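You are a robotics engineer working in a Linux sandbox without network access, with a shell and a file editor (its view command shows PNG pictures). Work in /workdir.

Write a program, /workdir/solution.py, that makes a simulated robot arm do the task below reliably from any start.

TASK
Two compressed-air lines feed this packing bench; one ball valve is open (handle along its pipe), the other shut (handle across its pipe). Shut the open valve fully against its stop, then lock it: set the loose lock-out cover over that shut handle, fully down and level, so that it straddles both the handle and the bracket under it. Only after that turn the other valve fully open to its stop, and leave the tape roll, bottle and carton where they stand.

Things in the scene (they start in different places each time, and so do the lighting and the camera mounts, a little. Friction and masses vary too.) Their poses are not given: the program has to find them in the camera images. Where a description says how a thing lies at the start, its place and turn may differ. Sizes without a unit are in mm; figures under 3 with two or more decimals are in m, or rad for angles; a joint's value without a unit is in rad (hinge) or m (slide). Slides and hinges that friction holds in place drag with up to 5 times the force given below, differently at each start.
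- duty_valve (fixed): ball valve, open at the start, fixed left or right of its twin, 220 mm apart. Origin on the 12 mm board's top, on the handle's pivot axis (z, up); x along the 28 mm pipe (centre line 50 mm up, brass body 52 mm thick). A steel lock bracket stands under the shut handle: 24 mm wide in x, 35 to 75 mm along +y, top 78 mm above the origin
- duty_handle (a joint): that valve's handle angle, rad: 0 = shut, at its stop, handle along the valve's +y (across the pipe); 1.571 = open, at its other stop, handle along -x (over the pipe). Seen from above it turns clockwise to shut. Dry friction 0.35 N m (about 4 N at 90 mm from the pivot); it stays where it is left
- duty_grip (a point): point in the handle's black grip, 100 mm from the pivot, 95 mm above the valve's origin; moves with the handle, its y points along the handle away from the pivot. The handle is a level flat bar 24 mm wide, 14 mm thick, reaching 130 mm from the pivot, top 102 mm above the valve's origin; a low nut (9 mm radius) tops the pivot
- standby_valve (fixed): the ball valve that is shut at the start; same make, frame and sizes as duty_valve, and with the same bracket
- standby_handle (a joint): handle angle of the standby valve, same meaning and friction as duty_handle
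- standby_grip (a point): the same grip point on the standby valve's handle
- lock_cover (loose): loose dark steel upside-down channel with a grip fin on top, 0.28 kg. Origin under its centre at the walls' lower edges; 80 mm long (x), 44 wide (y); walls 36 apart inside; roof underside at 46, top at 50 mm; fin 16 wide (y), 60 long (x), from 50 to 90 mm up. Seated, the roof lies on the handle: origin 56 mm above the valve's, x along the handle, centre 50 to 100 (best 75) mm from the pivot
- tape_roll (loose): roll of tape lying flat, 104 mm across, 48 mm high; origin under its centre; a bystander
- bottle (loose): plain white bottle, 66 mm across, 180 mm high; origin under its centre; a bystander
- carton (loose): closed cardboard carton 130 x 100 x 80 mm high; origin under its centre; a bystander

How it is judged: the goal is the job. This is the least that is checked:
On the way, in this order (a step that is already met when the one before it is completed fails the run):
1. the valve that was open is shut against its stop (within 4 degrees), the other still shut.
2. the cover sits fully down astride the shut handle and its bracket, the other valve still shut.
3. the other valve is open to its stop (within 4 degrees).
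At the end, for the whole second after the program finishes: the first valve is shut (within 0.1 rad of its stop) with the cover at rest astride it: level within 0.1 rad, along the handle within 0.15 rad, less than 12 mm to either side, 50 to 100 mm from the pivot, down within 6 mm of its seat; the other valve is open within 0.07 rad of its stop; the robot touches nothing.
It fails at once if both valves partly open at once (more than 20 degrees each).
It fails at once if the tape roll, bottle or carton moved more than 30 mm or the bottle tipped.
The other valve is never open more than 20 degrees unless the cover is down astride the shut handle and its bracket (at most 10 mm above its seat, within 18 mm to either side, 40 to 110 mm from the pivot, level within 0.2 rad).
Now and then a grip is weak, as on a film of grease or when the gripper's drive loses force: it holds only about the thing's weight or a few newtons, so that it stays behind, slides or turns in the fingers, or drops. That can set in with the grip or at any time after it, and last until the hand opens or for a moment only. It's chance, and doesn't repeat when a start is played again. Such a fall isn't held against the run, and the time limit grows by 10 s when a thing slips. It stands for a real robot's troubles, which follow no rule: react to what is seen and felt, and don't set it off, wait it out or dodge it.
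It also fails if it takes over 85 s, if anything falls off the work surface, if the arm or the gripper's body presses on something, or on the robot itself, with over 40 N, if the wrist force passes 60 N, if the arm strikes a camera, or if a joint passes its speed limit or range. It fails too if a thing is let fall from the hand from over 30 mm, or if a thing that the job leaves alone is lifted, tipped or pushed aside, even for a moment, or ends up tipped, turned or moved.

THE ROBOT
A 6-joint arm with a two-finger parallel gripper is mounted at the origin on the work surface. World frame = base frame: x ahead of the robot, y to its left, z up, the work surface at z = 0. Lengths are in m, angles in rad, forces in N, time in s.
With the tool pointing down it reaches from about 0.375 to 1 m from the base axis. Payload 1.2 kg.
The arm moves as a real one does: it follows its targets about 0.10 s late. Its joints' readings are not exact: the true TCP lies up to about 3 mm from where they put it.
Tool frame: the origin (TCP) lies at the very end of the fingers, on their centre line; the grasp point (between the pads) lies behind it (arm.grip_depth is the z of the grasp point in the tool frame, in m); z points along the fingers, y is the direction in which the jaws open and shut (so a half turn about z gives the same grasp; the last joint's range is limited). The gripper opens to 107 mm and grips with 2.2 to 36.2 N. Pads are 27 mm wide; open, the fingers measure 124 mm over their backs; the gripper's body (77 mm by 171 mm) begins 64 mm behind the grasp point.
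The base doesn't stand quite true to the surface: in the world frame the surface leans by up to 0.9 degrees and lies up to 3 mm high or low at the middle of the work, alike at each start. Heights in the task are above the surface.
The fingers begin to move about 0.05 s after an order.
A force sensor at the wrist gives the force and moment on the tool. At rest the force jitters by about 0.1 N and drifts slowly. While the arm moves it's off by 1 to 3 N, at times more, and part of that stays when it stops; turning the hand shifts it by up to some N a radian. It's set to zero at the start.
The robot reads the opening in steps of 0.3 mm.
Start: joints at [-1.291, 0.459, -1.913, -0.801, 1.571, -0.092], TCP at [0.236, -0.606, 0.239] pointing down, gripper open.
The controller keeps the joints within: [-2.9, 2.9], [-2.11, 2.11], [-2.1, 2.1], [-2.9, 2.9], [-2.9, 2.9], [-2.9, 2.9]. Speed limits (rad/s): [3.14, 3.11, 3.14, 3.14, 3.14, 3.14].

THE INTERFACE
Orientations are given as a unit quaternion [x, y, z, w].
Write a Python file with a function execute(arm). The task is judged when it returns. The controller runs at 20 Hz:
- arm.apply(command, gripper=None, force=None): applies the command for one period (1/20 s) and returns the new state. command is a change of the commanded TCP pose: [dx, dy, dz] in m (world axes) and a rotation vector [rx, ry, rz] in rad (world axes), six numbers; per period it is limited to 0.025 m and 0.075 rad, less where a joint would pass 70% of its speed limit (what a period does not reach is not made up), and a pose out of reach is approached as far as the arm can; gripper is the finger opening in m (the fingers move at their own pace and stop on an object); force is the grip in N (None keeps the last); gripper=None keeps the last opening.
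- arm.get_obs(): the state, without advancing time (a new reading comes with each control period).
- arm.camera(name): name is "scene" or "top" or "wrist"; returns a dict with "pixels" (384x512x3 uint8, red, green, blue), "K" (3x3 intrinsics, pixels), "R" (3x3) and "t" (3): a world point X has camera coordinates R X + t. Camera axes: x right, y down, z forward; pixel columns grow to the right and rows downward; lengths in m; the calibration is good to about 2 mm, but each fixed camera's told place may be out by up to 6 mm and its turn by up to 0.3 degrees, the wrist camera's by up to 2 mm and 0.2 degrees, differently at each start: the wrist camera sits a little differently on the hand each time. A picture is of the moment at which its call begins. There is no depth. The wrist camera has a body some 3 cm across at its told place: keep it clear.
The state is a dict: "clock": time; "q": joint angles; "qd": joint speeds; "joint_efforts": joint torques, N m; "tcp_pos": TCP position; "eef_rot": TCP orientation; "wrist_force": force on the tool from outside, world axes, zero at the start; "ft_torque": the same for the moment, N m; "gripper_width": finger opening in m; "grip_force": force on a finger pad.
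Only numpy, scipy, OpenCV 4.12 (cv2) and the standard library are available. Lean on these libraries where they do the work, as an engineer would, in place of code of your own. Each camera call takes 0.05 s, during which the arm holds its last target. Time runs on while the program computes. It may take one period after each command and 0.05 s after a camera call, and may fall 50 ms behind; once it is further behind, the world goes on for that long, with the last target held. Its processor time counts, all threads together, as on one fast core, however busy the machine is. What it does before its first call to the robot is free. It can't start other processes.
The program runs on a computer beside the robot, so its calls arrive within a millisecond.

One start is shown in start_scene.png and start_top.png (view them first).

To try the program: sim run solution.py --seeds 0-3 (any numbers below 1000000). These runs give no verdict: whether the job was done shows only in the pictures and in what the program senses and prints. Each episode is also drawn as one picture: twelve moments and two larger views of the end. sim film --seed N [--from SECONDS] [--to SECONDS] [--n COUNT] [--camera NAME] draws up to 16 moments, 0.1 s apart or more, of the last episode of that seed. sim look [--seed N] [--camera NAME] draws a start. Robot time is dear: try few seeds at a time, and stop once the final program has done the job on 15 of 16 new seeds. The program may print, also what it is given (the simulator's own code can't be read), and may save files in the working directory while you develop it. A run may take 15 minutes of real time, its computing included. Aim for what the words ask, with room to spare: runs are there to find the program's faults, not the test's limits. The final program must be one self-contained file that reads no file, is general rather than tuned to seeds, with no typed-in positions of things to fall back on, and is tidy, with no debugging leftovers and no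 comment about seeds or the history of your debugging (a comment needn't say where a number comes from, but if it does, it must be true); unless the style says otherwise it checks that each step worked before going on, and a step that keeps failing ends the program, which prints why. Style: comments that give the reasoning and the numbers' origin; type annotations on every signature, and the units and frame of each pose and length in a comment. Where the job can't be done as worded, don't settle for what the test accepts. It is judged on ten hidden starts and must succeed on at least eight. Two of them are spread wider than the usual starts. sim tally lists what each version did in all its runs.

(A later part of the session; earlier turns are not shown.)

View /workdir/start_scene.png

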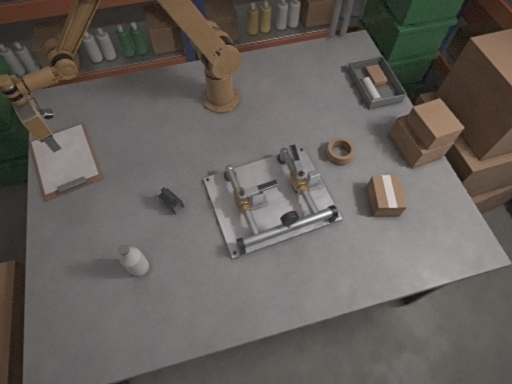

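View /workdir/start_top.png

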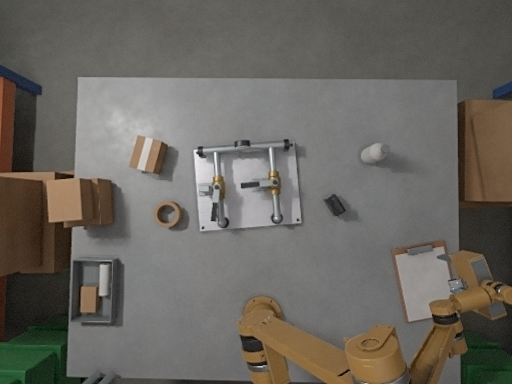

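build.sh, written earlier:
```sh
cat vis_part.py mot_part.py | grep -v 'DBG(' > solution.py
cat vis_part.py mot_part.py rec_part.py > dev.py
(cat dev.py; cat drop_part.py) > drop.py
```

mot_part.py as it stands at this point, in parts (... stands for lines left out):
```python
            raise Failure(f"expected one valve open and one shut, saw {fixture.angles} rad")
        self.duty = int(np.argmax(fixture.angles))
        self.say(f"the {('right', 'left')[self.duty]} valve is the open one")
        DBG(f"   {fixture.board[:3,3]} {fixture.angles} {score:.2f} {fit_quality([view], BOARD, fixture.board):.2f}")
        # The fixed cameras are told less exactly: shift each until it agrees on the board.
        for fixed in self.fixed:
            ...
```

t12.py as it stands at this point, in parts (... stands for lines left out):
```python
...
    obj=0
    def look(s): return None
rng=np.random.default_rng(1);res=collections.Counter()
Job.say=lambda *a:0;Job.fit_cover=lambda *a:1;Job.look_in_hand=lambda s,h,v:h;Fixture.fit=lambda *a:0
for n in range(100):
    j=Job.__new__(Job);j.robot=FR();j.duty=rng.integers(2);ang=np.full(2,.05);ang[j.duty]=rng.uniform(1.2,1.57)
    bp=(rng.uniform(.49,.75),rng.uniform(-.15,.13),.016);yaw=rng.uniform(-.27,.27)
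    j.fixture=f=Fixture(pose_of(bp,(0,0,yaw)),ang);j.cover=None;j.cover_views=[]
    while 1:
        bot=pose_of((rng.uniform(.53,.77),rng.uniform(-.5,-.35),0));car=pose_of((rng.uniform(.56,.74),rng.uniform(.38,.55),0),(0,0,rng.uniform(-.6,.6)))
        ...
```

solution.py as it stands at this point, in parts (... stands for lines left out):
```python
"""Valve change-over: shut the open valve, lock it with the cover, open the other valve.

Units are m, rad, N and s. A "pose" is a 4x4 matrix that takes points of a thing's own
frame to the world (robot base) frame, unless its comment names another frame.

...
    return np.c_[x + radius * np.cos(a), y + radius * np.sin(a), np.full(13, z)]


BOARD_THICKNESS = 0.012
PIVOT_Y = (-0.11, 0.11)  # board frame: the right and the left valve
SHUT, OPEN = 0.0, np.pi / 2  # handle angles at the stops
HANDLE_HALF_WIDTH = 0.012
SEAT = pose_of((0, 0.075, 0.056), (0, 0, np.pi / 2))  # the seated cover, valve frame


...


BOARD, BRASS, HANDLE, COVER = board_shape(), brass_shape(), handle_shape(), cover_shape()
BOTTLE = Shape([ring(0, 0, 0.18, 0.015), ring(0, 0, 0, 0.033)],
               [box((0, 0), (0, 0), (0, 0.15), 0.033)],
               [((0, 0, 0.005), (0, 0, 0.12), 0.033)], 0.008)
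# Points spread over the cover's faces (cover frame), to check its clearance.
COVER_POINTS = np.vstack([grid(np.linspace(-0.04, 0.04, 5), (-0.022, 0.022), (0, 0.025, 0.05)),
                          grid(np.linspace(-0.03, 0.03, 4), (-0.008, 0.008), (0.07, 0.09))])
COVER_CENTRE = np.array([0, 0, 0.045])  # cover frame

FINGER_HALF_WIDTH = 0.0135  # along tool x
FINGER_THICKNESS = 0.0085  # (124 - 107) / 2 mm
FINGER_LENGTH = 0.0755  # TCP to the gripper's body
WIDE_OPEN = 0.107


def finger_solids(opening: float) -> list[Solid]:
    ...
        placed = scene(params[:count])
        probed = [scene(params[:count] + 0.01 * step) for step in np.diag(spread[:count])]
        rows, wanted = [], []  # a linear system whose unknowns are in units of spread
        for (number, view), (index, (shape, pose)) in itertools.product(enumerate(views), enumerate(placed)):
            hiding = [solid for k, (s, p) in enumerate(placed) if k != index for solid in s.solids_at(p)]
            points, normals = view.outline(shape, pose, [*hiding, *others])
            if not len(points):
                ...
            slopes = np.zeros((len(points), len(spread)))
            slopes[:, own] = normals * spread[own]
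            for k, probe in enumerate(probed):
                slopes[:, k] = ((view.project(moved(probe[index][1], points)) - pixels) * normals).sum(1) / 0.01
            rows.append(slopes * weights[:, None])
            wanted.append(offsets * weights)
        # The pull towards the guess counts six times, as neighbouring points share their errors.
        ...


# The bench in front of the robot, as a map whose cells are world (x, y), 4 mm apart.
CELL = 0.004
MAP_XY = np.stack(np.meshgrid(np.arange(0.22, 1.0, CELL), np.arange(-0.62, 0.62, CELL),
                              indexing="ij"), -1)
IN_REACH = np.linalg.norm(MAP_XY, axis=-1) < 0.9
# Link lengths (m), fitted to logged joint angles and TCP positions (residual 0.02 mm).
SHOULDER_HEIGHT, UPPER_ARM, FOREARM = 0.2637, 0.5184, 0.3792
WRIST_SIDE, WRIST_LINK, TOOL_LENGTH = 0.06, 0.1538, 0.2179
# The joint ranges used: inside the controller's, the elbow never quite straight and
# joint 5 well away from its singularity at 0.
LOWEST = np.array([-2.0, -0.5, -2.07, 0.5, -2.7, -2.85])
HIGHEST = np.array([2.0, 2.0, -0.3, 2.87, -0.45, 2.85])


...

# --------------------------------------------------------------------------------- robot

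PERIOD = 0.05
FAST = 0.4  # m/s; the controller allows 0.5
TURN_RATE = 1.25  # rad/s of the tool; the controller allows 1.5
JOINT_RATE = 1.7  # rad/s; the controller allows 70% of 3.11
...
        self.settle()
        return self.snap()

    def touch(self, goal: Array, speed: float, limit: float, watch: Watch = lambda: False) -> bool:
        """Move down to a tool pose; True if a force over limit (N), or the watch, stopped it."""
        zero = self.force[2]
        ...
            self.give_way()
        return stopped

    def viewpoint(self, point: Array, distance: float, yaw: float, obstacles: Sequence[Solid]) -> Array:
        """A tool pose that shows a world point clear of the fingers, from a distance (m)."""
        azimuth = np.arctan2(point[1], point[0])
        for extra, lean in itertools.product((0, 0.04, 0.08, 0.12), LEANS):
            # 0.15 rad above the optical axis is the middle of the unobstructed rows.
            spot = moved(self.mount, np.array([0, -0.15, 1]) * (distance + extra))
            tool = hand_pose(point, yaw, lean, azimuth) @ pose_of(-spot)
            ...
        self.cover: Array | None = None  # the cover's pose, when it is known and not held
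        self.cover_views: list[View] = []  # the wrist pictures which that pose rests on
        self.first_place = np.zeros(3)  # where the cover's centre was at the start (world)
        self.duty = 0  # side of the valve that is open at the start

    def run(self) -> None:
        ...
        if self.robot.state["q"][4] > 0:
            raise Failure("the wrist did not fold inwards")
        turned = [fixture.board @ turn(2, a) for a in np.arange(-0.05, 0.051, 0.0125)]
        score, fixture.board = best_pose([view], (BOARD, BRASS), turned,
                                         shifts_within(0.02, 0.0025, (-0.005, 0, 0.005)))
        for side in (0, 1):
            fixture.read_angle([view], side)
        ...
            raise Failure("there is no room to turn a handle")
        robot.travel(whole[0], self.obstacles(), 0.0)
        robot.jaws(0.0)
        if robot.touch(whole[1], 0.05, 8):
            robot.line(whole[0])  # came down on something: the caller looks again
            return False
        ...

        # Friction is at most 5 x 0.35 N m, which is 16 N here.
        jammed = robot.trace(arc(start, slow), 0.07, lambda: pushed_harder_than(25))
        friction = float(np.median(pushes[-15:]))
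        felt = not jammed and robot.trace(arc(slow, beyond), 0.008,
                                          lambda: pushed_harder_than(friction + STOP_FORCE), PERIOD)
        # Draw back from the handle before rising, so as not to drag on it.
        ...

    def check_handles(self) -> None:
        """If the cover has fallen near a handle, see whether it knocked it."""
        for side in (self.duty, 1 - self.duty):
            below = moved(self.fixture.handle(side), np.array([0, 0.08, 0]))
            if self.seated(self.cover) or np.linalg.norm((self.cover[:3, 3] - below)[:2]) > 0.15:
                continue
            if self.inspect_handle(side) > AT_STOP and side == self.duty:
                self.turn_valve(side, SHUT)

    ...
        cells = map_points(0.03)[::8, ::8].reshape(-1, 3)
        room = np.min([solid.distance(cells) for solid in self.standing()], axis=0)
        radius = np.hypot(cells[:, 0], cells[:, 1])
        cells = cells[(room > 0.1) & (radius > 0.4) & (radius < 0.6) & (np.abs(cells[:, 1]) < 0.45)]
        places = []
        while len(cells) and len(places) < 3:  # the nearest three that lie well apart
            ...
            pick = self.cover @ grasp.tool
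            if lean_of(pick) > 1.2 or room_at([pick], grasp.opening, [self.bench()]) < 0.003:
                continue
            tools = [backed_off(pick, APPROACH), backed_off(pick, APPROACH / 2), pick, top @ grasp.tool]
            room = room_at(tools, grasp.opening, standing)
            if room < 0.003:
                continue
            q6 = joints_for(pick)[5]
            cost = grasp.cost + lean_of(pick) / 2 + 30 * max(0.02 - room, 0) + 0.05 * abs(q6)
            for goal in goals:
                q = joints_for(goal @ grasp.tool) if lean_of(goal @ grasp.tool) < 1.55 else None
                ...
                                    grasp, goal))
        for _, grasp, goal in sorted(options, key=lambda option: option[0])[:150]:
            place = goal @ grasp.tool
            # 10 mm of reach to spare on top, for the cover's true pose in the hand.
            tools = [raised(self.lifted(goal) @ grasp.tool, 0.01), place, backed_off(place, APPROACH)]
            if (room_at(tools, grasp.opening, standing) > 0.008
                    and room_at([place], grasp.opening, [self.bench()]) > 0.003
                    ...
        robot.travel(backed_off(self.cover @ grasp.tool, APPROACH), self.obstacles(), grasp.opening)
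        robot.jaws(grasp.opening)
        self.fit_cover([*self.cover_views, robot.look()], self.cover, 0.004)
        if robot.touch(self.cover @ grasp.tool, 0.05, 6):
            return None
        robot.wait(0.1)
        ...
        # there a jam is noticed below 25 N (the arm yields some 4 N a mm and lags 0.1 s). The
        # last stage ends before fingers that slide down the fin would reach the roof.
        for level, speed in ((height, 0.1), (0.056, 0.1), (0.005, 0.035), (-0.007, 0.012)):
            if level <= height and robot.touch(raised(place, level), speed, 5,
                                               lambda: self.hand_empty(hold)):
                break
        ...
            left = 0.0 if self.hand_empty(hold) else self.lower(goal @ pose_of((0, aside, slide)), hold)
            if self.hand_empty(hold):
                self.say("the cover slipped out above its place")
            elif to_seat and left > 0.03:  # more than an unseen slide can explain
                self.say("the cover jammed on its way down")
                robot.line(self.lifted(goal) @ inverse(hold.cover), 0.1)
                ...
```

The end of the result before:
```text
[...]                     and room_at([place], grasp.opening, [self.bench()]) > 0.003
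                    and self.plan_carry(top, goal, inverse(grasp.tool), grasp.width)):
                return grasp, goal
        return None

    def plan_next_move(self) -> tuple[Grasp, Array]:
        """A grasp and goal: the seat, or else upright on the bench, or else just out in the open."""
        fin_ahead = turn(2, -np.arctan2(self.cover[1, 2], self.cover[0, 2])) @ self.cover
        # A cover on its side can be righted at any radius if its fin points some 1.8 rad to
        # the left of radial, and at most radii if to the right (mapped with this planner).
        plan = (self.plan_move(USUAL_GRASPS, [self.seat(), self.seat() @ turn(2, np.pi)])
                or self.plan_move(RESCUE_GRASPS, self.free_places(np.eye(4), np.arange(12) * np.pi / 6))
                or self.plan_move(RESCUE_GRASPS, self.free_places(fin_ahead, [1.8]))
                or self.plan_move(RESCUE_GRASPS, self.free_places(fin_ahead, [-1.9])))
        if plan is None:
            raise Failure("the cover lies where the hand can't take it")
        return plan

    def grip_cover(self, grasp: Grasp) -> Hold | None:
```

```bash
cd /workdir; python3 - <<'E'
s=open('mot_part.py').read()
def rep(a,b):
    global s
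    assert s.count(a)==1,(a,s.count(a))
    s=s.replace(a,b)
a=s.index("    def touch(");b=s.index("    def viewpoint")
s=s[:a]+'''    def touch(self, goal: Array, speed: float, limit: float, watch: Watch | None = None) -> bool:
        """Move down to a tool pose; True if a force over limit (N), or the watch, stopped it."""
        zero, rises = self.force[2], [0.0]

        def pressing() -> bool:
            """The sensor is jumpy in motion, so a small excess must last for two readings."""
            rises.append(self.force[2] - zero)
            return rises[-1] > 2 * limit or min(rises[-2:]) > limit or bool(watch and watch())

        stopped = self.line(goal, speed, pressing, 0.15)
        if stopped:
            self.give_way()
        return stopped

'''+s[b:]
rep("robot.touch(raised(place, level), speed, 5,","robot.touch(raised(place, level), speed, 4,")
rep("robot.touch(self.cover @ grasp.tool, 0.05, 6)","robot.touch(self.cover @ grasp.tool, 0.05, 5)")
rep("robot.touch(whole[1], 0.05, 8)","robot.touch(whole[1], 0.05, 5)")
rep('''left > 0.03:  # more than an unseen slide can explain''','''left > 0.024:  # less may be an unseen slide, and is safe to let go at''')
rep('''        friction = float(np.median(pushes[-15:]))
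''','''        # A second push may be too short to meet the friction, so keep the highest.
        friction = self.friction[side] = max(self.friction[side], float(np.median(pushes[-15:])))
''')
rep('''        self.duty = 0  #''','''        self.friction = [0.0, 0.0]  # N that the right and the left handle have taken to turn
        self.duty = 0  #''')
rep('''        score, fixture.board = best_pose([view], (BOARD, BRASS), turned,
                                         shifts_within(0.02, 0.0025, (-0.005, 0, 0.005)))''','''        fixture.board = best_pose([view], (BOARD, BRASS), turned,
                                  shifts_within(0.02, 0.0025, (-0.005, 0, 0.005)))[1]''')
rep(" {score:.2f} {fit_quality([view], BOARD"," {fit_quality([view], BOARD")
rep('''            tools = [backed_off(pick, APPROACH), backed_off(pick, APPROACH / 2), pick, top @ grasp.tool]
''','''            # Here and at the goal, 10 mm of reach to spare on top, for the true pose in the hand.
            tools = [backed_off(pick, APPROACH), backed_off(pick, APPROACH / 2), pick,
                     raised(top @ grasp.tool, 0.01)]
''')
rep('''            # 10 mm of reach to spare on top, for the cover's true pose in the hand.
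''','')
rep('''            q6 = joints_for(pick)[5]
''','''            # Costs, in rad: leaning, having less than 20 mm of room, and turning joint 6.
            q6 = joints_for(pick)[5]
''')
rep('''        cells = cells[(room > 0.1)''','''        # Well clear of everything, where the wrist has most freedom, and not among the
        # clutter at the bench's ends.
        cells = cells[(room > 0.1)''')
a=s.index("        for side in (self.duty, 1 - self.duty):");b=s.index("            if self.inspect_handle(side) > AT_STOP")
s=s[:a]+'''        points = moved(self.cover, COVER_POINTS)
        for side in (self.duty, 1 - self.duty):
            gap = clearance(points, HANDLE.solids_at(self.fixture.handle(side)))
            if self.seated(self.cover) or not 0.01 < gap < 0.15:  # on it, hiding it, or far off
                continue
'''+s[b:]
rep("PERIOD = 0.05\n","PERIOD = 0.05  # s\n")
rep("LOWEST = np","# In rad.\nLOWEST = np") if 0 else None
rep("# The joint ranges used: inside","# The joint ranges used (rad): inside")
rep('''            # 0.15 rad above the optical axis is the middle of the unobstructed rows.''','''            # 0.15 rad above the optical axis lies well inside the rows above the fingertips.''')
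open('mot_part.py','w').write(s)
s=open('vis_part.py').read()
rep("BOARD_THICKNESS = 0.012\n","BOARD_THICKNESS = 0.012  # m\n")
rep("# board frame: the right","# m, board frame: the right")
rep("# handle angles at the stops","# rad: handle angles at the stops")
rep("HANDLE_HALF_WIDTH = 0.012\n","HANDLE_HALF_WIDTH = 0.012  # m\n")
rep("# along tool x","# m along tool x")
rep("# (124 - 107) / 2 mm","# m along tool y: (124 - 107) / 2 mm")
rep("# TCP to the gripper's body","# m from the TCP to the gripper's body: 64 + 11.5 mm")
rep("WIDE_OPEN = 0.107\n","WIDE_OPEN = 0.107  # m between the pads\n")
rep("# cover frame\n","# m, cover frame\n")
rep("CELL = 0.004\n","CELL = 0.004  # m\n")
rep('''        for (number, view), (index, (shape, pose)) in itertools.product(enumerate(views), enumerate(placed)):
''','''        for (number, view), index in itertools.product(enumerate(views), range(len(placed))):
            shape, pose = placed[index]
''')
rep('''                slopes[:, k] = ((view.project(moved(probe[index][1], points)) - pixels) * normals).sum(1) / 0.01
''','''                motion = view.project(moved(probe[index][1], points)) - pixels
                slopes[:, k] = (motion * normals).sum(1) / 0.01
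''')
rep('''Units are m, rad, N and s.''','''The fixed cameras say roughly where things are, and the wrist camera measures them by fitting
edge models to its pictures. The handles are pushed round with closed fingers until their stops
are felt. The cover is carried by its fin, watched for slipping, and found again if it falls.

Units are m, rad, N and s.''')
rep('''BOTTLE = Shape(''','''# The bottle's cap (15 mm radius) and straight side (120 mm high) are judged from pictures.
BOTTLE = Shape(''')
open('vis_part.py','w').write(s)
E
sed -i 's/j.cover_views=\[\]/j.cover_views=[];j.friction=[0,0]/; s/Job.look_in_hand=lambda s,h,v:h/Hold.slide=lambda *a:0;S.refine=lambda *a,**k:np.zeros(6);S.best_pose=lambda v,sh,p,*a:(1,p[0]);FR.snap=lambda s:None/' t12.py
sh build.sh; python3 -m pyflakes solution.py; grep -E "^\s*(def|class) " solution.py | sed 's/(.*//' | sort | uniq -d; wc -l solution.py; OMP_NUM_THREADS=1 python3 t12.py; sed -n '1,/^# -* kinematics/p' solution.py | sed -n '1,40p;255,600p'
```

```bash
cd /workdir; sim run drop.py --seeds 14 | grep -v -E "push lean|inspect" | cut -c1-180;  sim run drop.py --seeds 15 | grep -v -E "push lean|inspect" | cut -c1-180
```

```text
    def __init__
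    def opening
1533 solution.py
Counter({'ok0True': 99, 'ok1True': 1})
"""Valve change-over: shut the open valve, lock it with the cover, open the other valve.

The fixed cameras say roughly where things are, and the wrist camera measures them by fitting
edge models to its pictures. The handles are pushed round with closed fingers until their stops
are felt. The cover is carried by its fin, watched for slipping, and found again if it falls.

Units are m, rad, N and s. A "pose" is a 4x4 matrix that takes points of a thing's own
frame to the world (robot base) frame, unless its comment names another frame.

Frames:
  board   on the board's top, midway between the two pivots, axes as the valves'
  valve, cover, tool   as in the task description
  handle  the valve frame turned about z by the handle's angle (y along the handle)
"""
from __future__ import annotations

import copy
import itertools
from dataclasses import dataclass, field, replace
from typing import Any, Callable, Sequence

import cv2
import numpy as np
from scipy import ndimage
from scipy.optimize import least_squares
from scipy.spatial.transform import Rotation

Array = np.ndarray
Watch = Callable[[], bool]  # called after each period of a move; True stops the move


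class Failure(Exception):
    """A step cannot be done; the message says why."""


# ------------------------------------------------------------------------------ geometry

def pose_of(xyz: Sequence[float] = (0, 0, 0), rotvec: Sequence[float] = (0, 0, 0)) -> Array:
    """Pose from a position (m) and a rotation vector (rad)."""
    pose = np.eye(4)
               [box((0, 0), (0, 0), (0, 0.15), 0.033)],
               [((0, 0, 0.005), (0, 0, 0.12), 0.033)], 0.008)
# Points spread over the cover's faces (cover frame), to check its clearance.
COVER_POINTS = np.vstack([grid(np.linspace(-0.04, 0.04, 5), (-0.022, 0.022), (0, 0.025, 0.05)),
                          grid(np.linspace(-0.03, 0.03, 4), (-0.008, 0.008), (0.07, 0.09))])
COVER_CENTRE = np.array([0, 0, 0.045])  # m, cover frame

FINGER_HALF_WIDTH = 0.0135  # m along tool x
FINGER_THICKNESS = 0.0085  # m along tool y: (124 - 107) / 2 mm
FINGER_LENGTH = 0.0755  # m from the TCP to the gripper's body: 64 + 11.5 mm
WIDE_OPEN = 0.107  # m between the pads


def finger_solids(opening: float) -> list[Solid]:
    """The two fingers (tool frame), a little oversize because they thicken to the root."""
    return [box((-0.016, 0.016), (s * (opening / 2 - 0.001), s * (opening / 2 + 0.013)),
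                (-FINGER_LENGTH, 0.002)) for s in (-1, 1)]


def hand_points(openings: Sequence[float]) -> Array:
    """Points on the fingers at each opening (m), the body and the wrist camera (tool frame)."""
    across = [s * (w / 2 + t) for w in openings for s in (-1, 1) for t in (0, FINGER_THICKNESS)]
    return np.vstack([
        grid((-FINGER_HALF_WIDTH, FINGER_HALF_WIDTH), across, (0, -0.02, -0.04, -0.06)),
        grid(np.linspace(-0.0385, 0.0385, 4), np.linspace(-0.0855, 0.0855, 8),
             (-FINGER_LENGTH, -0.11)),
        grid((0.065, 0.103), (-0.01, 0.028), (-0.14,))])


# -------------------------------------------------------------------------------- vision

Placed = tuple[Shape, Array]  # a shape and its pose


class View:
    """One picture with its calibration, prepared for edge matching."""

    def __init__(self, shot: dict[str, Array], hand: Sequence[Solid] = ()) -> None:
        self.pixels, self.intrinsics = shot["pixels"], shot["K"]
        self.from_world = np.eye(4)  # world frame to camera frame
        self.from_world[:3, :3], self.from_world[:3, 3] = shot["R"], shot["t"]
        self.hand = list(hand)  # solids that hide part of the picture, world frame
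        # In the wrist pictures the gripper's body fills the rows below 320.
        self.last_row = 320 if hand else self.pixels.shape[0] - 2
        # Log brightness makes an edge equally strong in light and in shade.
        grey = cv2.cvtColor(self.pixels, cv2.COLOR_RGB2GRAY)
        shade = cv2.GaussianBlur(np.log(grey.astype(np.float32) + 20), (0, 0), 0.7)
        # The same, relative to the median over some 0.2 m round each pixel.
        small = cv2.resize(grey, None, fx=0.25, fy=0.25, interpolation=cv2.INTER_AREA)
        around = cv2.resize(cv2.medianBlur(small, 71 if hand else 13), grey.shape[::-1])
        self.contrast = shade - np.log(around.astype(np.float32) + 20)
        # Brass is yellow; the red term keeps cardboard, which is redder, lower.
        red, green, blue = cv2.split(self.pixels.astype(np.float32))
        yellow = cv2.GaussianBlur((green - blue - 0.7 * np.abs(red - green)) / (green + 20), (0, 0), 0.7)
        self.tints = {"shade": np.clip(-self.contrast / 0.5, 0, 1), "brass": np.clip(yellow / 0.2, 0, 1)}
        self.slopes, self.doubled = {}, {}
        for channel, image in (("shade", shade), ("brass", 3 * yellow)):
            gx, gy = (cv2.Sobel(image, -1, *order, scale=1 / 8) for order in ((1, 0), (0, 1)))
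            self.slopes[channel] = cv2.merge([gx, gy])
            # Edge direction as a doubled angle, so that dark-light and light-dark count
            # alike; its length saturates at 1 and is blurred to forgive a pixel or two.
            power = gx * gx + gy * gy + 0.025 ** 2
            doubled = cv2.merge([(gx * gx - gy * gy) / power, 2 * gx * gy / power])
            self.doubled[channel] = cv2.GaussianBlur(doubled, (0, 0), 1.5 if hand else 0.6)

    @property
    def eye(self) -> Array:
        """The camera's position (m, world)."""
        return -self.from_world[:3, :3].T @ self.from_world[:3, 3]

    def softened(self) -> View:
        """A copy whose edges are spread wider, for matching rough guesses."""
        soft = copy.copy(self)
        soft.doubled = {"shade": 1.5 * cv2.GaussianBlur(self.doubled["shade"], (0, 0), 3.5)}
        return soft

    def project(self, points: Array) -> Array:
        """Pixel (column, row) of world points."""
        rays = moved(self.from_world, points) @ self.intrinsics.T
        return rays[..., :2] / np.maximum(rays[..., 2:], 1e-3)

    def read(self, image: Array, pixels: Array) -> Array:
        """An image's interpolated values at pixels (rows x columns x 2)."""
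        return cv2.remap(image, pixels.astype(np.float32), None, cv2.INTER_LINEAR)

    def in_sight(self, points: Array, others: Sequence[Solid] = ()) -> Array:
        """Which world points are in the picture and hidden by nothing known."""
        column, row = self.project(points).T
        seen = (column > 2) & (column < self.pixels.shape[1] - 3) & (row > 2) & (row < self.last_row)
        eye = self.eye
        for solid in itertools.chain(self.hand, others):
            seen &= ~solid.hides(eye, points)
        return seen

    def outline(self, shape: Shape, pose: Array, others: Sequence[Solid]) -> tuple[Array, Array]:
        """A thing's visible edge points (own frame) and their unit normals in the picture."""
        points, tangents = shape.edges(moved(inverse(pose), self.eye))
        seen = self.in_sight(moved(pose, points), [*shape.solids_at(pose), *others])
        points, tangents = points[seen], tangents[seen]
        along = (self.project(moved(pose, points + 0.001 * tangents))
                 - self.project(moved(pose, points)))
        along /= np.linalg.norm(along, axis=1, keepdims=True) + 1e-9
        return points, along[:, ::-1] * (1, -1)

    def match(self, shape: Shape, pose: Array, shifts: Array,
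              others: Sequence[Solid] = (), tint: float = 0.4) -> Array:
        """How well a thing fits for each world shift (m) of its pose.

        Edges give up to 1 (0 by chance), and the look of its marks up to `tint` more.
        """
        points, normals = self.outline(shape, pose, others)
        if len(points) < 10:
            return np.zeros(len(shifts))
        pixels = self.project(moved(pose, points) + shifts[:, None])
        nx, ny = normals.T
        expected = np.c_[nx * nx - ny * ny, 2 * nx * ny] / len(points)
        score = np.tensordot(self.read(self.doubled[shape.channel], pixels), expected)
        if shape.marks is not None:
            marks = moved(pose, shape.marks)
            marks = marks[self.in_sight(marks, others)]
            if len(marks):
                pixels = self.project(marks + shifts[:, None])
                score += tint * self.read(self.tints[shape.channel], pixels).mean(1)
        return score

    def edge_offsets(self, channel: str, pixels: Array, normals: Array,
                     reach: float) -> tuple[Array, Array]:
        """Distance (px) along each normal to the likeliest edge within reach, and its weight."""
        steps = np.arange(-reach, reach + 0.1, 0.25)
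        probes = pixels[:, None] + steps[:, None] * normals[:, None]
        gx, gy = cv2.split(self.read(self.slopes[channel], probes))
        nx, ny = normals[:, :1], normals[:, 1:]
        strength = np.abs(gx * nx + gy * ny) - np.abs(gx * ny - gy * nx)
        peaks = strength == ndimage.maximum_filter1d(strength, 5, axis=1)
        peaks[:, [0, -1]] = False
        merit = peaks * np.tanh(np.maximum(strength, 0) / 0.06)
        best = np.argmax(merit * np.exp(-(steps / reach) ** 2), axis=1)
        return steps[best], merit[np.arange(len(best)), best]


def refine(views: Sequence[View], scene: Callable[[Array], list[Placed]], spread: Sequence[float],
           reaches: Sequence[float] = (6, 4, 3, 2), others: Sequence[Solid] = ()) -> Array:
    """Parameters for which the scene's edges lie on the pictures' edges.

    scene(zeros) is the first guess and spread says how far each parameter may be off.
    Each round pairs model points with edges within a reach (px), then solves robustly.
    """
    # The camera's mount is told to 2 mm, so views with the hand turned differently disagree
    # by a few pixels. When there are several, each has an offset (px) of its own as well.
    count = len(spread)
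    spread = np.r_[spread, np.full(2 * len(views), 3.0 if len(views) > 1 else 1e-3)]
    params = np.zeros(len(spread))
    for reach in reaches:
        placed = scene(params[:count])
        probed = [scene(params[:count] + 0.01 * step) for step in np.diag(spread[:count])]
        rows, wanted = [], []  # a linear system whose unknowns are in units of spread
        for (number, view), index in itertools.product(enumerate(views), range(len(placed))):
            shape, pose = placed[index]
            hiding = [solid for k, (s, p) in enumerate(placed) if k != index for solid in s.solids_at(p)]
            points, normals = view.outline(shape, pose, [*hiding, *others])
            if not len(points):
                continue
            own = slice(count + 2 * number, count + 2 * number + 2)
            pixels = view.project(moved(pose, points))
            offsets, weights = view.edge_offsets(shape.channel, pixels + params[own], normals, reach)
            slopes = np.zeros((len(points), len(spread)))
            slopes[:, own] = normals * spread[own]
            for k, probe in enumerate(probed):
                motion = view.project(moved(probe[index][1], points)) - pixels
                slopes[:, k] = (motion * normals).sum(1) / 0.01
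            rows.append(slopes * weights[:, None])
            wanted.append(offsets * weights)
        # The pull towards the guess counts six times, as neighbouring points share their errors.
        matrix = np.vstack([*rows, np.tile(np.eye(len(spread)), (6, 1))])
        target = np.concatenate([*wanted, np.tile(-params / spread, 6)])
        step = least_squares(lambda x: matrix @ x - target, np.zeros(len(spread)),
                             lambda x: matrix.copy(), loss="soft_l1", f_scale=reach / 5,
                             xtol=1e-3, ftol=1e-4).x
        params = params + step * spread
    return params[:count]


def refine_pose(views: Sequence[View], shape: Shape, pose: Array, spread: Sequence[float],
                reaches: Sequence[float] = (6, 4, 3, 2), others: Sequence[Solid] = ()) -> Array:
    """One thing's pose fitted to the pictures; spread is in world axes (3 m, 3 rad)."""
    return nudged(pose, refine(views, lambda x: [(shape, nudged(pose, x))], spread, reaches, others))


def fit_quality(views: Sequence[View], shape: Shape, pose: Array,
                others: Sequence[Solid] = (), tint: float = 0.0) -> float:
    """Mean match of a thing at a pose; by default of its edges alone, which survive glare."""
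    # Of several views, each may be off by the error of the camera's mount.
    shifts = shifts_within(0.003 if len(views) > 1 else 0, 0.0015)
    return float(np.mean([view.match(shape, pose, shifts, others, tint).max() for view in views]))


def shifts_within(reach: float, step: float, heights: Sequence[float] = (0,)) -> Array:
    """World shifts (m): a square grid, reach to each side, at each of the heights."""
    steps = np.arange(-reach, reach + step / 2, step)
    return grid(steps, steps, heights)


def best_pose(views: Sequence[View], shapes: Sequence[Shape], poses: Sequence[Array], shifts: Array,
              others: Sequence[Solid] = ()) -> tuple[float, Array]:
    """The best match of shapes in one frame over all poses and world shifts (m), and its pose."""
    scores = np.array([np.mean([view.match(shape, pose, shifts, others)
                                for view in views for shape in shapes], 0) for pose in poses])
    i, j = np.unravel_index(scores.argmax(), scores.shape)
    return float(scores[i, j]), pose_of(shifts[j]) @ poses[i]


# The bench in front of the robot, as a map whose cells are world (x, y), 4 mm apart.
CELL = 0.004  # m
MAP_XY = np.stack(np.meshgrid(np.arange(0.22, 1.0, CELL), np.arange(-0.62, 0.62, CELL),
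                              indexing="ij"), -1)
IN_REACH = np.linalg.norm(MAP_XY, axis=-1) < 0.9


def map_points(height: float) -> Array:
    """The map's cells as world points at a height (m)."""
    return np.dstack([MAP_XY, np.full(MAP_XY.shape[:2], height)])


def bench_map(view: View, image: Array, height: float) -> Array:
    """An image resampled on the map, true for what lies at the height (m)."""
    return view.read(image, view.project(map_points(height)))


def map_peaks(score: Array, count: int, apart: float) -> Array:
    """World (x, y) of a map's highest local maxima, at least `apart` m from each other."""
    peaks = score == ndimage.maximum_filter(score, 2 * int(apart / CELL) + 1)
    return MAP_XY[peaks][np.argsort(-score[peaks])[:count]]


def find_board(top: View) -> Array:
    """The board's pose from the top picture, starting from the two brass bodies."""
    yellow = bench_map(top, top.tints["brass"], 0.07)
    blobs = ndimage.gaussian_filter(yellow, 0.02 / CELL) - ndimage.gaussian_filter(yellow, 0.05 / CELL)
    guesses = []
    for right, left in itertools.permutations(map_peaks(blobs, 6, 0.06), 2):
        dx, dy = left - right
        if abs(np.hypot(dx, dy) - 0.22) < 0.03 and dy > 0:  # the pipes point away from the robot
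            centre = (*(left + right) / 2, BOARD_THICKNESS)
            poses = [pose_of(centre, (0, 0, np.arctan2(-dx, dy) + a))
                     for a in np.arange(-0.36, 0.37, 0.02)]
            guesses.append(best_pose([top], (BOARD, BRASS), poses, shifts_within(0.028, 0.004)))
    if not guesses:
        raise Failure("no two brass valve bodies 220 mm apart are to be seen")
    return max(guesses, key=lambda guess: guess[0])[1]


def off_board(board: Array, margin: float) -> Array:
    """Which cells of the map are within reach and more than margin (m) from the board."""
    return (BOARD.solids[0].at(board).distance(map_points(0.005)) > margin) & IN_REACH


def brown_mask(view: View, height: float) -> Array:
    """Which cells of the map show cardboard (or anything else strongly coloured)."""
    return bench_map(view, cv2.cvtColor(view.pixels, cv2.COLOR_RGB2HSV)[..., 1].copy(), height) > 70


def find_cardboard(top: View, board: Array) -> list[Solid]:
    """Boxes round the carton and the tape roll, all taken to be as high as the carton."""
    mask = (brown_mask(top, 0.06) & off_board(board, 0.0)).astype(np.uint8)
    mask = cv2.morphologyEx(mask, cv2.MORPH_OPEN, np.ones((3, 3)))
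    solids = []
    for contour in cv2.findContours(mask, cv2.RETR_EXTERNAL, cv2.CHAIN_APPROX_SIMPLE)[0]:
        corners = MAP_XY[contour[:, 0, 1], contour[:, 0, 0]].astype(np.float32)
        (x, y), size, degrees = cv2.minAreaRect(corners)
        solids.append(Solid(pose_of((x, y, 0.04), (0, 0, np.radians(degrees))),
                            np.r_[np.array(size) / 2 + CELL, 0.04]))
    return solids


def contrast_map(view: View, height: float) -> Array:
    """How much lighter (log brightness) each cell is than the bench round it."""
    return ndimage.gaussian_filter(bench_map(view, view.contrast, height), 0.012 / CELL)


def find_bottle(fixed: Sequence[View], board: Array) -> Array:
    """The bottle's pose: of the light, colourless spots, the one with a bottle's outline."""
    light = sum(contrast_map(view, 0.1) for view in fixed)
    light *= off_board(board, 0.02) & ~brown_mask(fixed[0], 0.1)
    guesses = [best_pose(fixed, [BOTTLE], [pose_of((x, y, 0))], shifts_within(0.032, 0.004))
               for x, y in map_peaks(light, 12, 0.04)]
    free = [g for g in guesses if clearance(g[1][:3, 3], BOARD.solids_at(board)) > 0.02]
    return max(free or guesses, key=lambda guess: guess[0])[1]


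def spot_cover(fixed: Sequence[View], board: Array) -> list[Array]:
    """Rough poses at which the cover may stand on the bench, the likeliest first."""
    darks = [-contrast_map(view, 0.045) for view in fixed]
    dark = sum(darks) * (off_board(board, 0.01) & ~brown_mask(fixed[0], 0.045))
    guesses = []
    for x, y in map_peaks(dark, 6, 0.04):
        under = moved(inverse(board), np.array([x, y, 0]))  # the bench leans as the board does
        poses = [board @ pose_of((*under[:2], -BOARD_THICKNESS), (0, 0, a))
                 for a in np.arange(0, np.pi, np.pi / 18)]
        guesses.append(best_pose(fixed, [COVER], poses, shifts_within(0.018, 0.003)))
    return [pose for _, pose in sorted(guesses, key=lambda guess: -guess[0])]


def attitudes() -> list[Array]:
    """Turns about the cover's centre that leave no attitude more than about 0.3 rad away."""
    # Which way is up in the cover's frame. It looks the same after a half turn about its
    # z axis, so half of the sphere is enough.
    tips = [np.eye(4), turn(0, np.pi)]
    for angle in np.linspace(0, np.pi, 9)[1:-1]:
        count = 2 * max(1, round(3.5 * np.sin(angle)))
        tips += [turn(0, angle) @ turn(2, a) for a in np.arange(count) * np.pi / count]
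    return [turn(2, yaw) @ tip @ pose_of(-COVER_CENTRE)
            for tip in tips for yaw in np.arange(20) * np.pi / 10]


ATTITUDES = attitudes()


def shown_dark(view: View, darkness: Array, cells: Array) -> Array:
    """A darkness image of a view, smoothed over about 13 mm, read at world points."""
    pixels_per_metre = view.intrinsics[0, 0] / np.linalg.norm(cells.mean(0) - view.eye)
    smooth = cv2.GaussianBlur(darkness[:view.last_row], (0, 0), 0.013 * pixels_per_metre)
    column, row = view.project(cells).T
    return ndimage.map_coordinates(smooth, [row, column], order=1)


def newly_dark(before: Sequence[View], now: Sequence[View], first_place: Array) -> list[Array]:
    """The two world points where the fixed cameras have darkened most since the start.

    What was dark round first_place, where the cover then stood, doesn't count as old.
    """
    cells = np.vstack([map_points(z)[::2, ::2][IN_REACH[::2, ::2]] for z in (0.03, 0.06, 0.1, 0.14)])
    score = np.zeros(len(cells))
    for old, new in zip(before, now):
        was = old.tints["shade"].copy()
        cv2.circle(was, old.project(first_place).astype(int).tolist(), 22, 0, -1)  # some 80 mm
        score += shown_dark(new, np.maximum(new.tints["shade"] - was, 0), cells)
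    best = cells[score.argmax()]
    return [best, cells[np.argmax(score * (np.linalg.norm(cells - best, axis=1) > 0.12))]]


def darkest_near(views: Sequence[View], near: Array, solids: Sequence[Solid]) -> Array:
    """The world point within 50 mm of near, outside the solids, that wrist views show darkest."""
    cells = near + grid(*[np.arange(-0.048, 0.049, 0.006)] * 3)
    cells = cells[np.min([solid.distance(cells) for solid in solids], axis=0) > 0.008]
    if not len(cells):
        return near
```

```text
seed 14: ran (46.73 s, 5.53 s of it while the program computed)
  peaks (forces smoothed over 0.04 s; joint_speed as a share of its limit): {'wrist_N': 20.41, 'joint_speed': 0.5}
  printed:
      5.4 s  the right valve is the open one
       [0.6996 0.0255 0.0187] [1.4875 0.0393] 0.49
     13.9 s  shut: felt the stop, and the handle is seen within 0.7 degrees of it
       cover [ 0.387  -0.2852  0.0023] tilt 0.010 moved [ 0.001  -0.0003 -0.0027 -0.0001  0.0001  0.0086] [0.44]
       grasp 0.06 [ 0.     -0.1987 -0.9801] goal [ 0.7029 -0.0091  0.0749] tilt 0.01 t 15.7
       cover [ 0.3873 -0.2851  0.0025] tilt 0.010 moved [ 0.0003  0.0002  0.0002 -0.0005  0.0008  0.0074] [0.43, 0.53]
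       held [ 0.0003  0.0003 -0.0022 -0.      0.0003  0.0003] 0.55
       slide 0.0 0.89 0.89
    FORCED DROP 0.03705505334309636 [ 0.691  -0.0336  0.2135]
       slide 0.022 0.44 0.51
       lowered 0.0000
     22.3 s  the cover slipped out above its place
       near [0.7  0.02 0.1 ]
       cover [ 0.7043 -0.0037  0.1299] tilt 3.069 moved [ 0.0004 -0.0004 -0.0012  0.0081 -0.004   0.0035] [0.32, 0.43]
       cover [ 0.7068 -0.0055  0.0724] tilt 0.011 moved [ 0.0001  0.0002 -0.0001  0.0005  0.0009 -0.0007] [0.42, 0.38, 0.38]
     34.6 s  found the cover, tipped by 1 degrees
     34.6 s  locked: the cover is seen down astride the handle
     45.3 s  open: felt the stop, and the handle is seen within 0.2 degrees of it
    REC 11613
seed 14 drawn, picture: /workdir/pics/film_55_14.png
1 run
seed 15: ran (38.03 s, 5.58 s of it while the program computed)
  peaks (forces smoothed over 0.04 s; joint_speed as a share of its limit): {'wrist_N': 15.6, 'joint_speed': 0.4}
  printed:
      5.0 s  the right valve is the open one
       [ 0.5776 -0.1106  0.0178] [1.5402 0.0089] 0.53
     13.6 s  shut: felt the stop, and the handle is seen within 0.9 degrees of it
       cover [0.4061 0.2694 0.0017] tilt 0.013 moved [-0.0008 -0.0006 -0.0009 -0.0006 -0.0004  0.0269] [0.45]
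       grasp 0.016 [ 0.  0. -1.] goal [ 0.5722 -0.1452  0.0738] tilt 0.02 t 15.5
       cover [0.4066 0.2704 0.001 ] tilt 0.013 moved [ 0.0004  0.0009 -0.0007 -0.0012 -0.0001  0.0024] [0.45, 0.44]
       held [-0.0002 -0.0019  0.0001 -0.0003 -0.0004  0.0081] 0.44
       slide 0.0 0.85 0.85
    FORCED DROP 0.10037985362905887 [ 0.5701 -0.0561  0.2153]
     22.0 s  the grip failed on the way
       near [ 0.564 -0.084  0.03 ]
       cover [ 0.5876 -0.1031  0.0594] tilt 2.019 moved [0.0027 0.0001 0.0009 0.0256 0.0643 0.0209] [0.39, 0.43]
       cover [ 0.5935 -0.102   0.0532] tilt 1.933 moved [-0.0002 -0.0002 -0.0008  0.0013 -0.0112 -0.0009] [0.51, 0.55, 0.59]
     31.7 s  found the cover, tipped by 111 degrees
    stopped: the cover lies where the hand can't take it
    REC 89937
seed 15 drawn, picture: /workdir/pics/film_56_15.png
1 run
```

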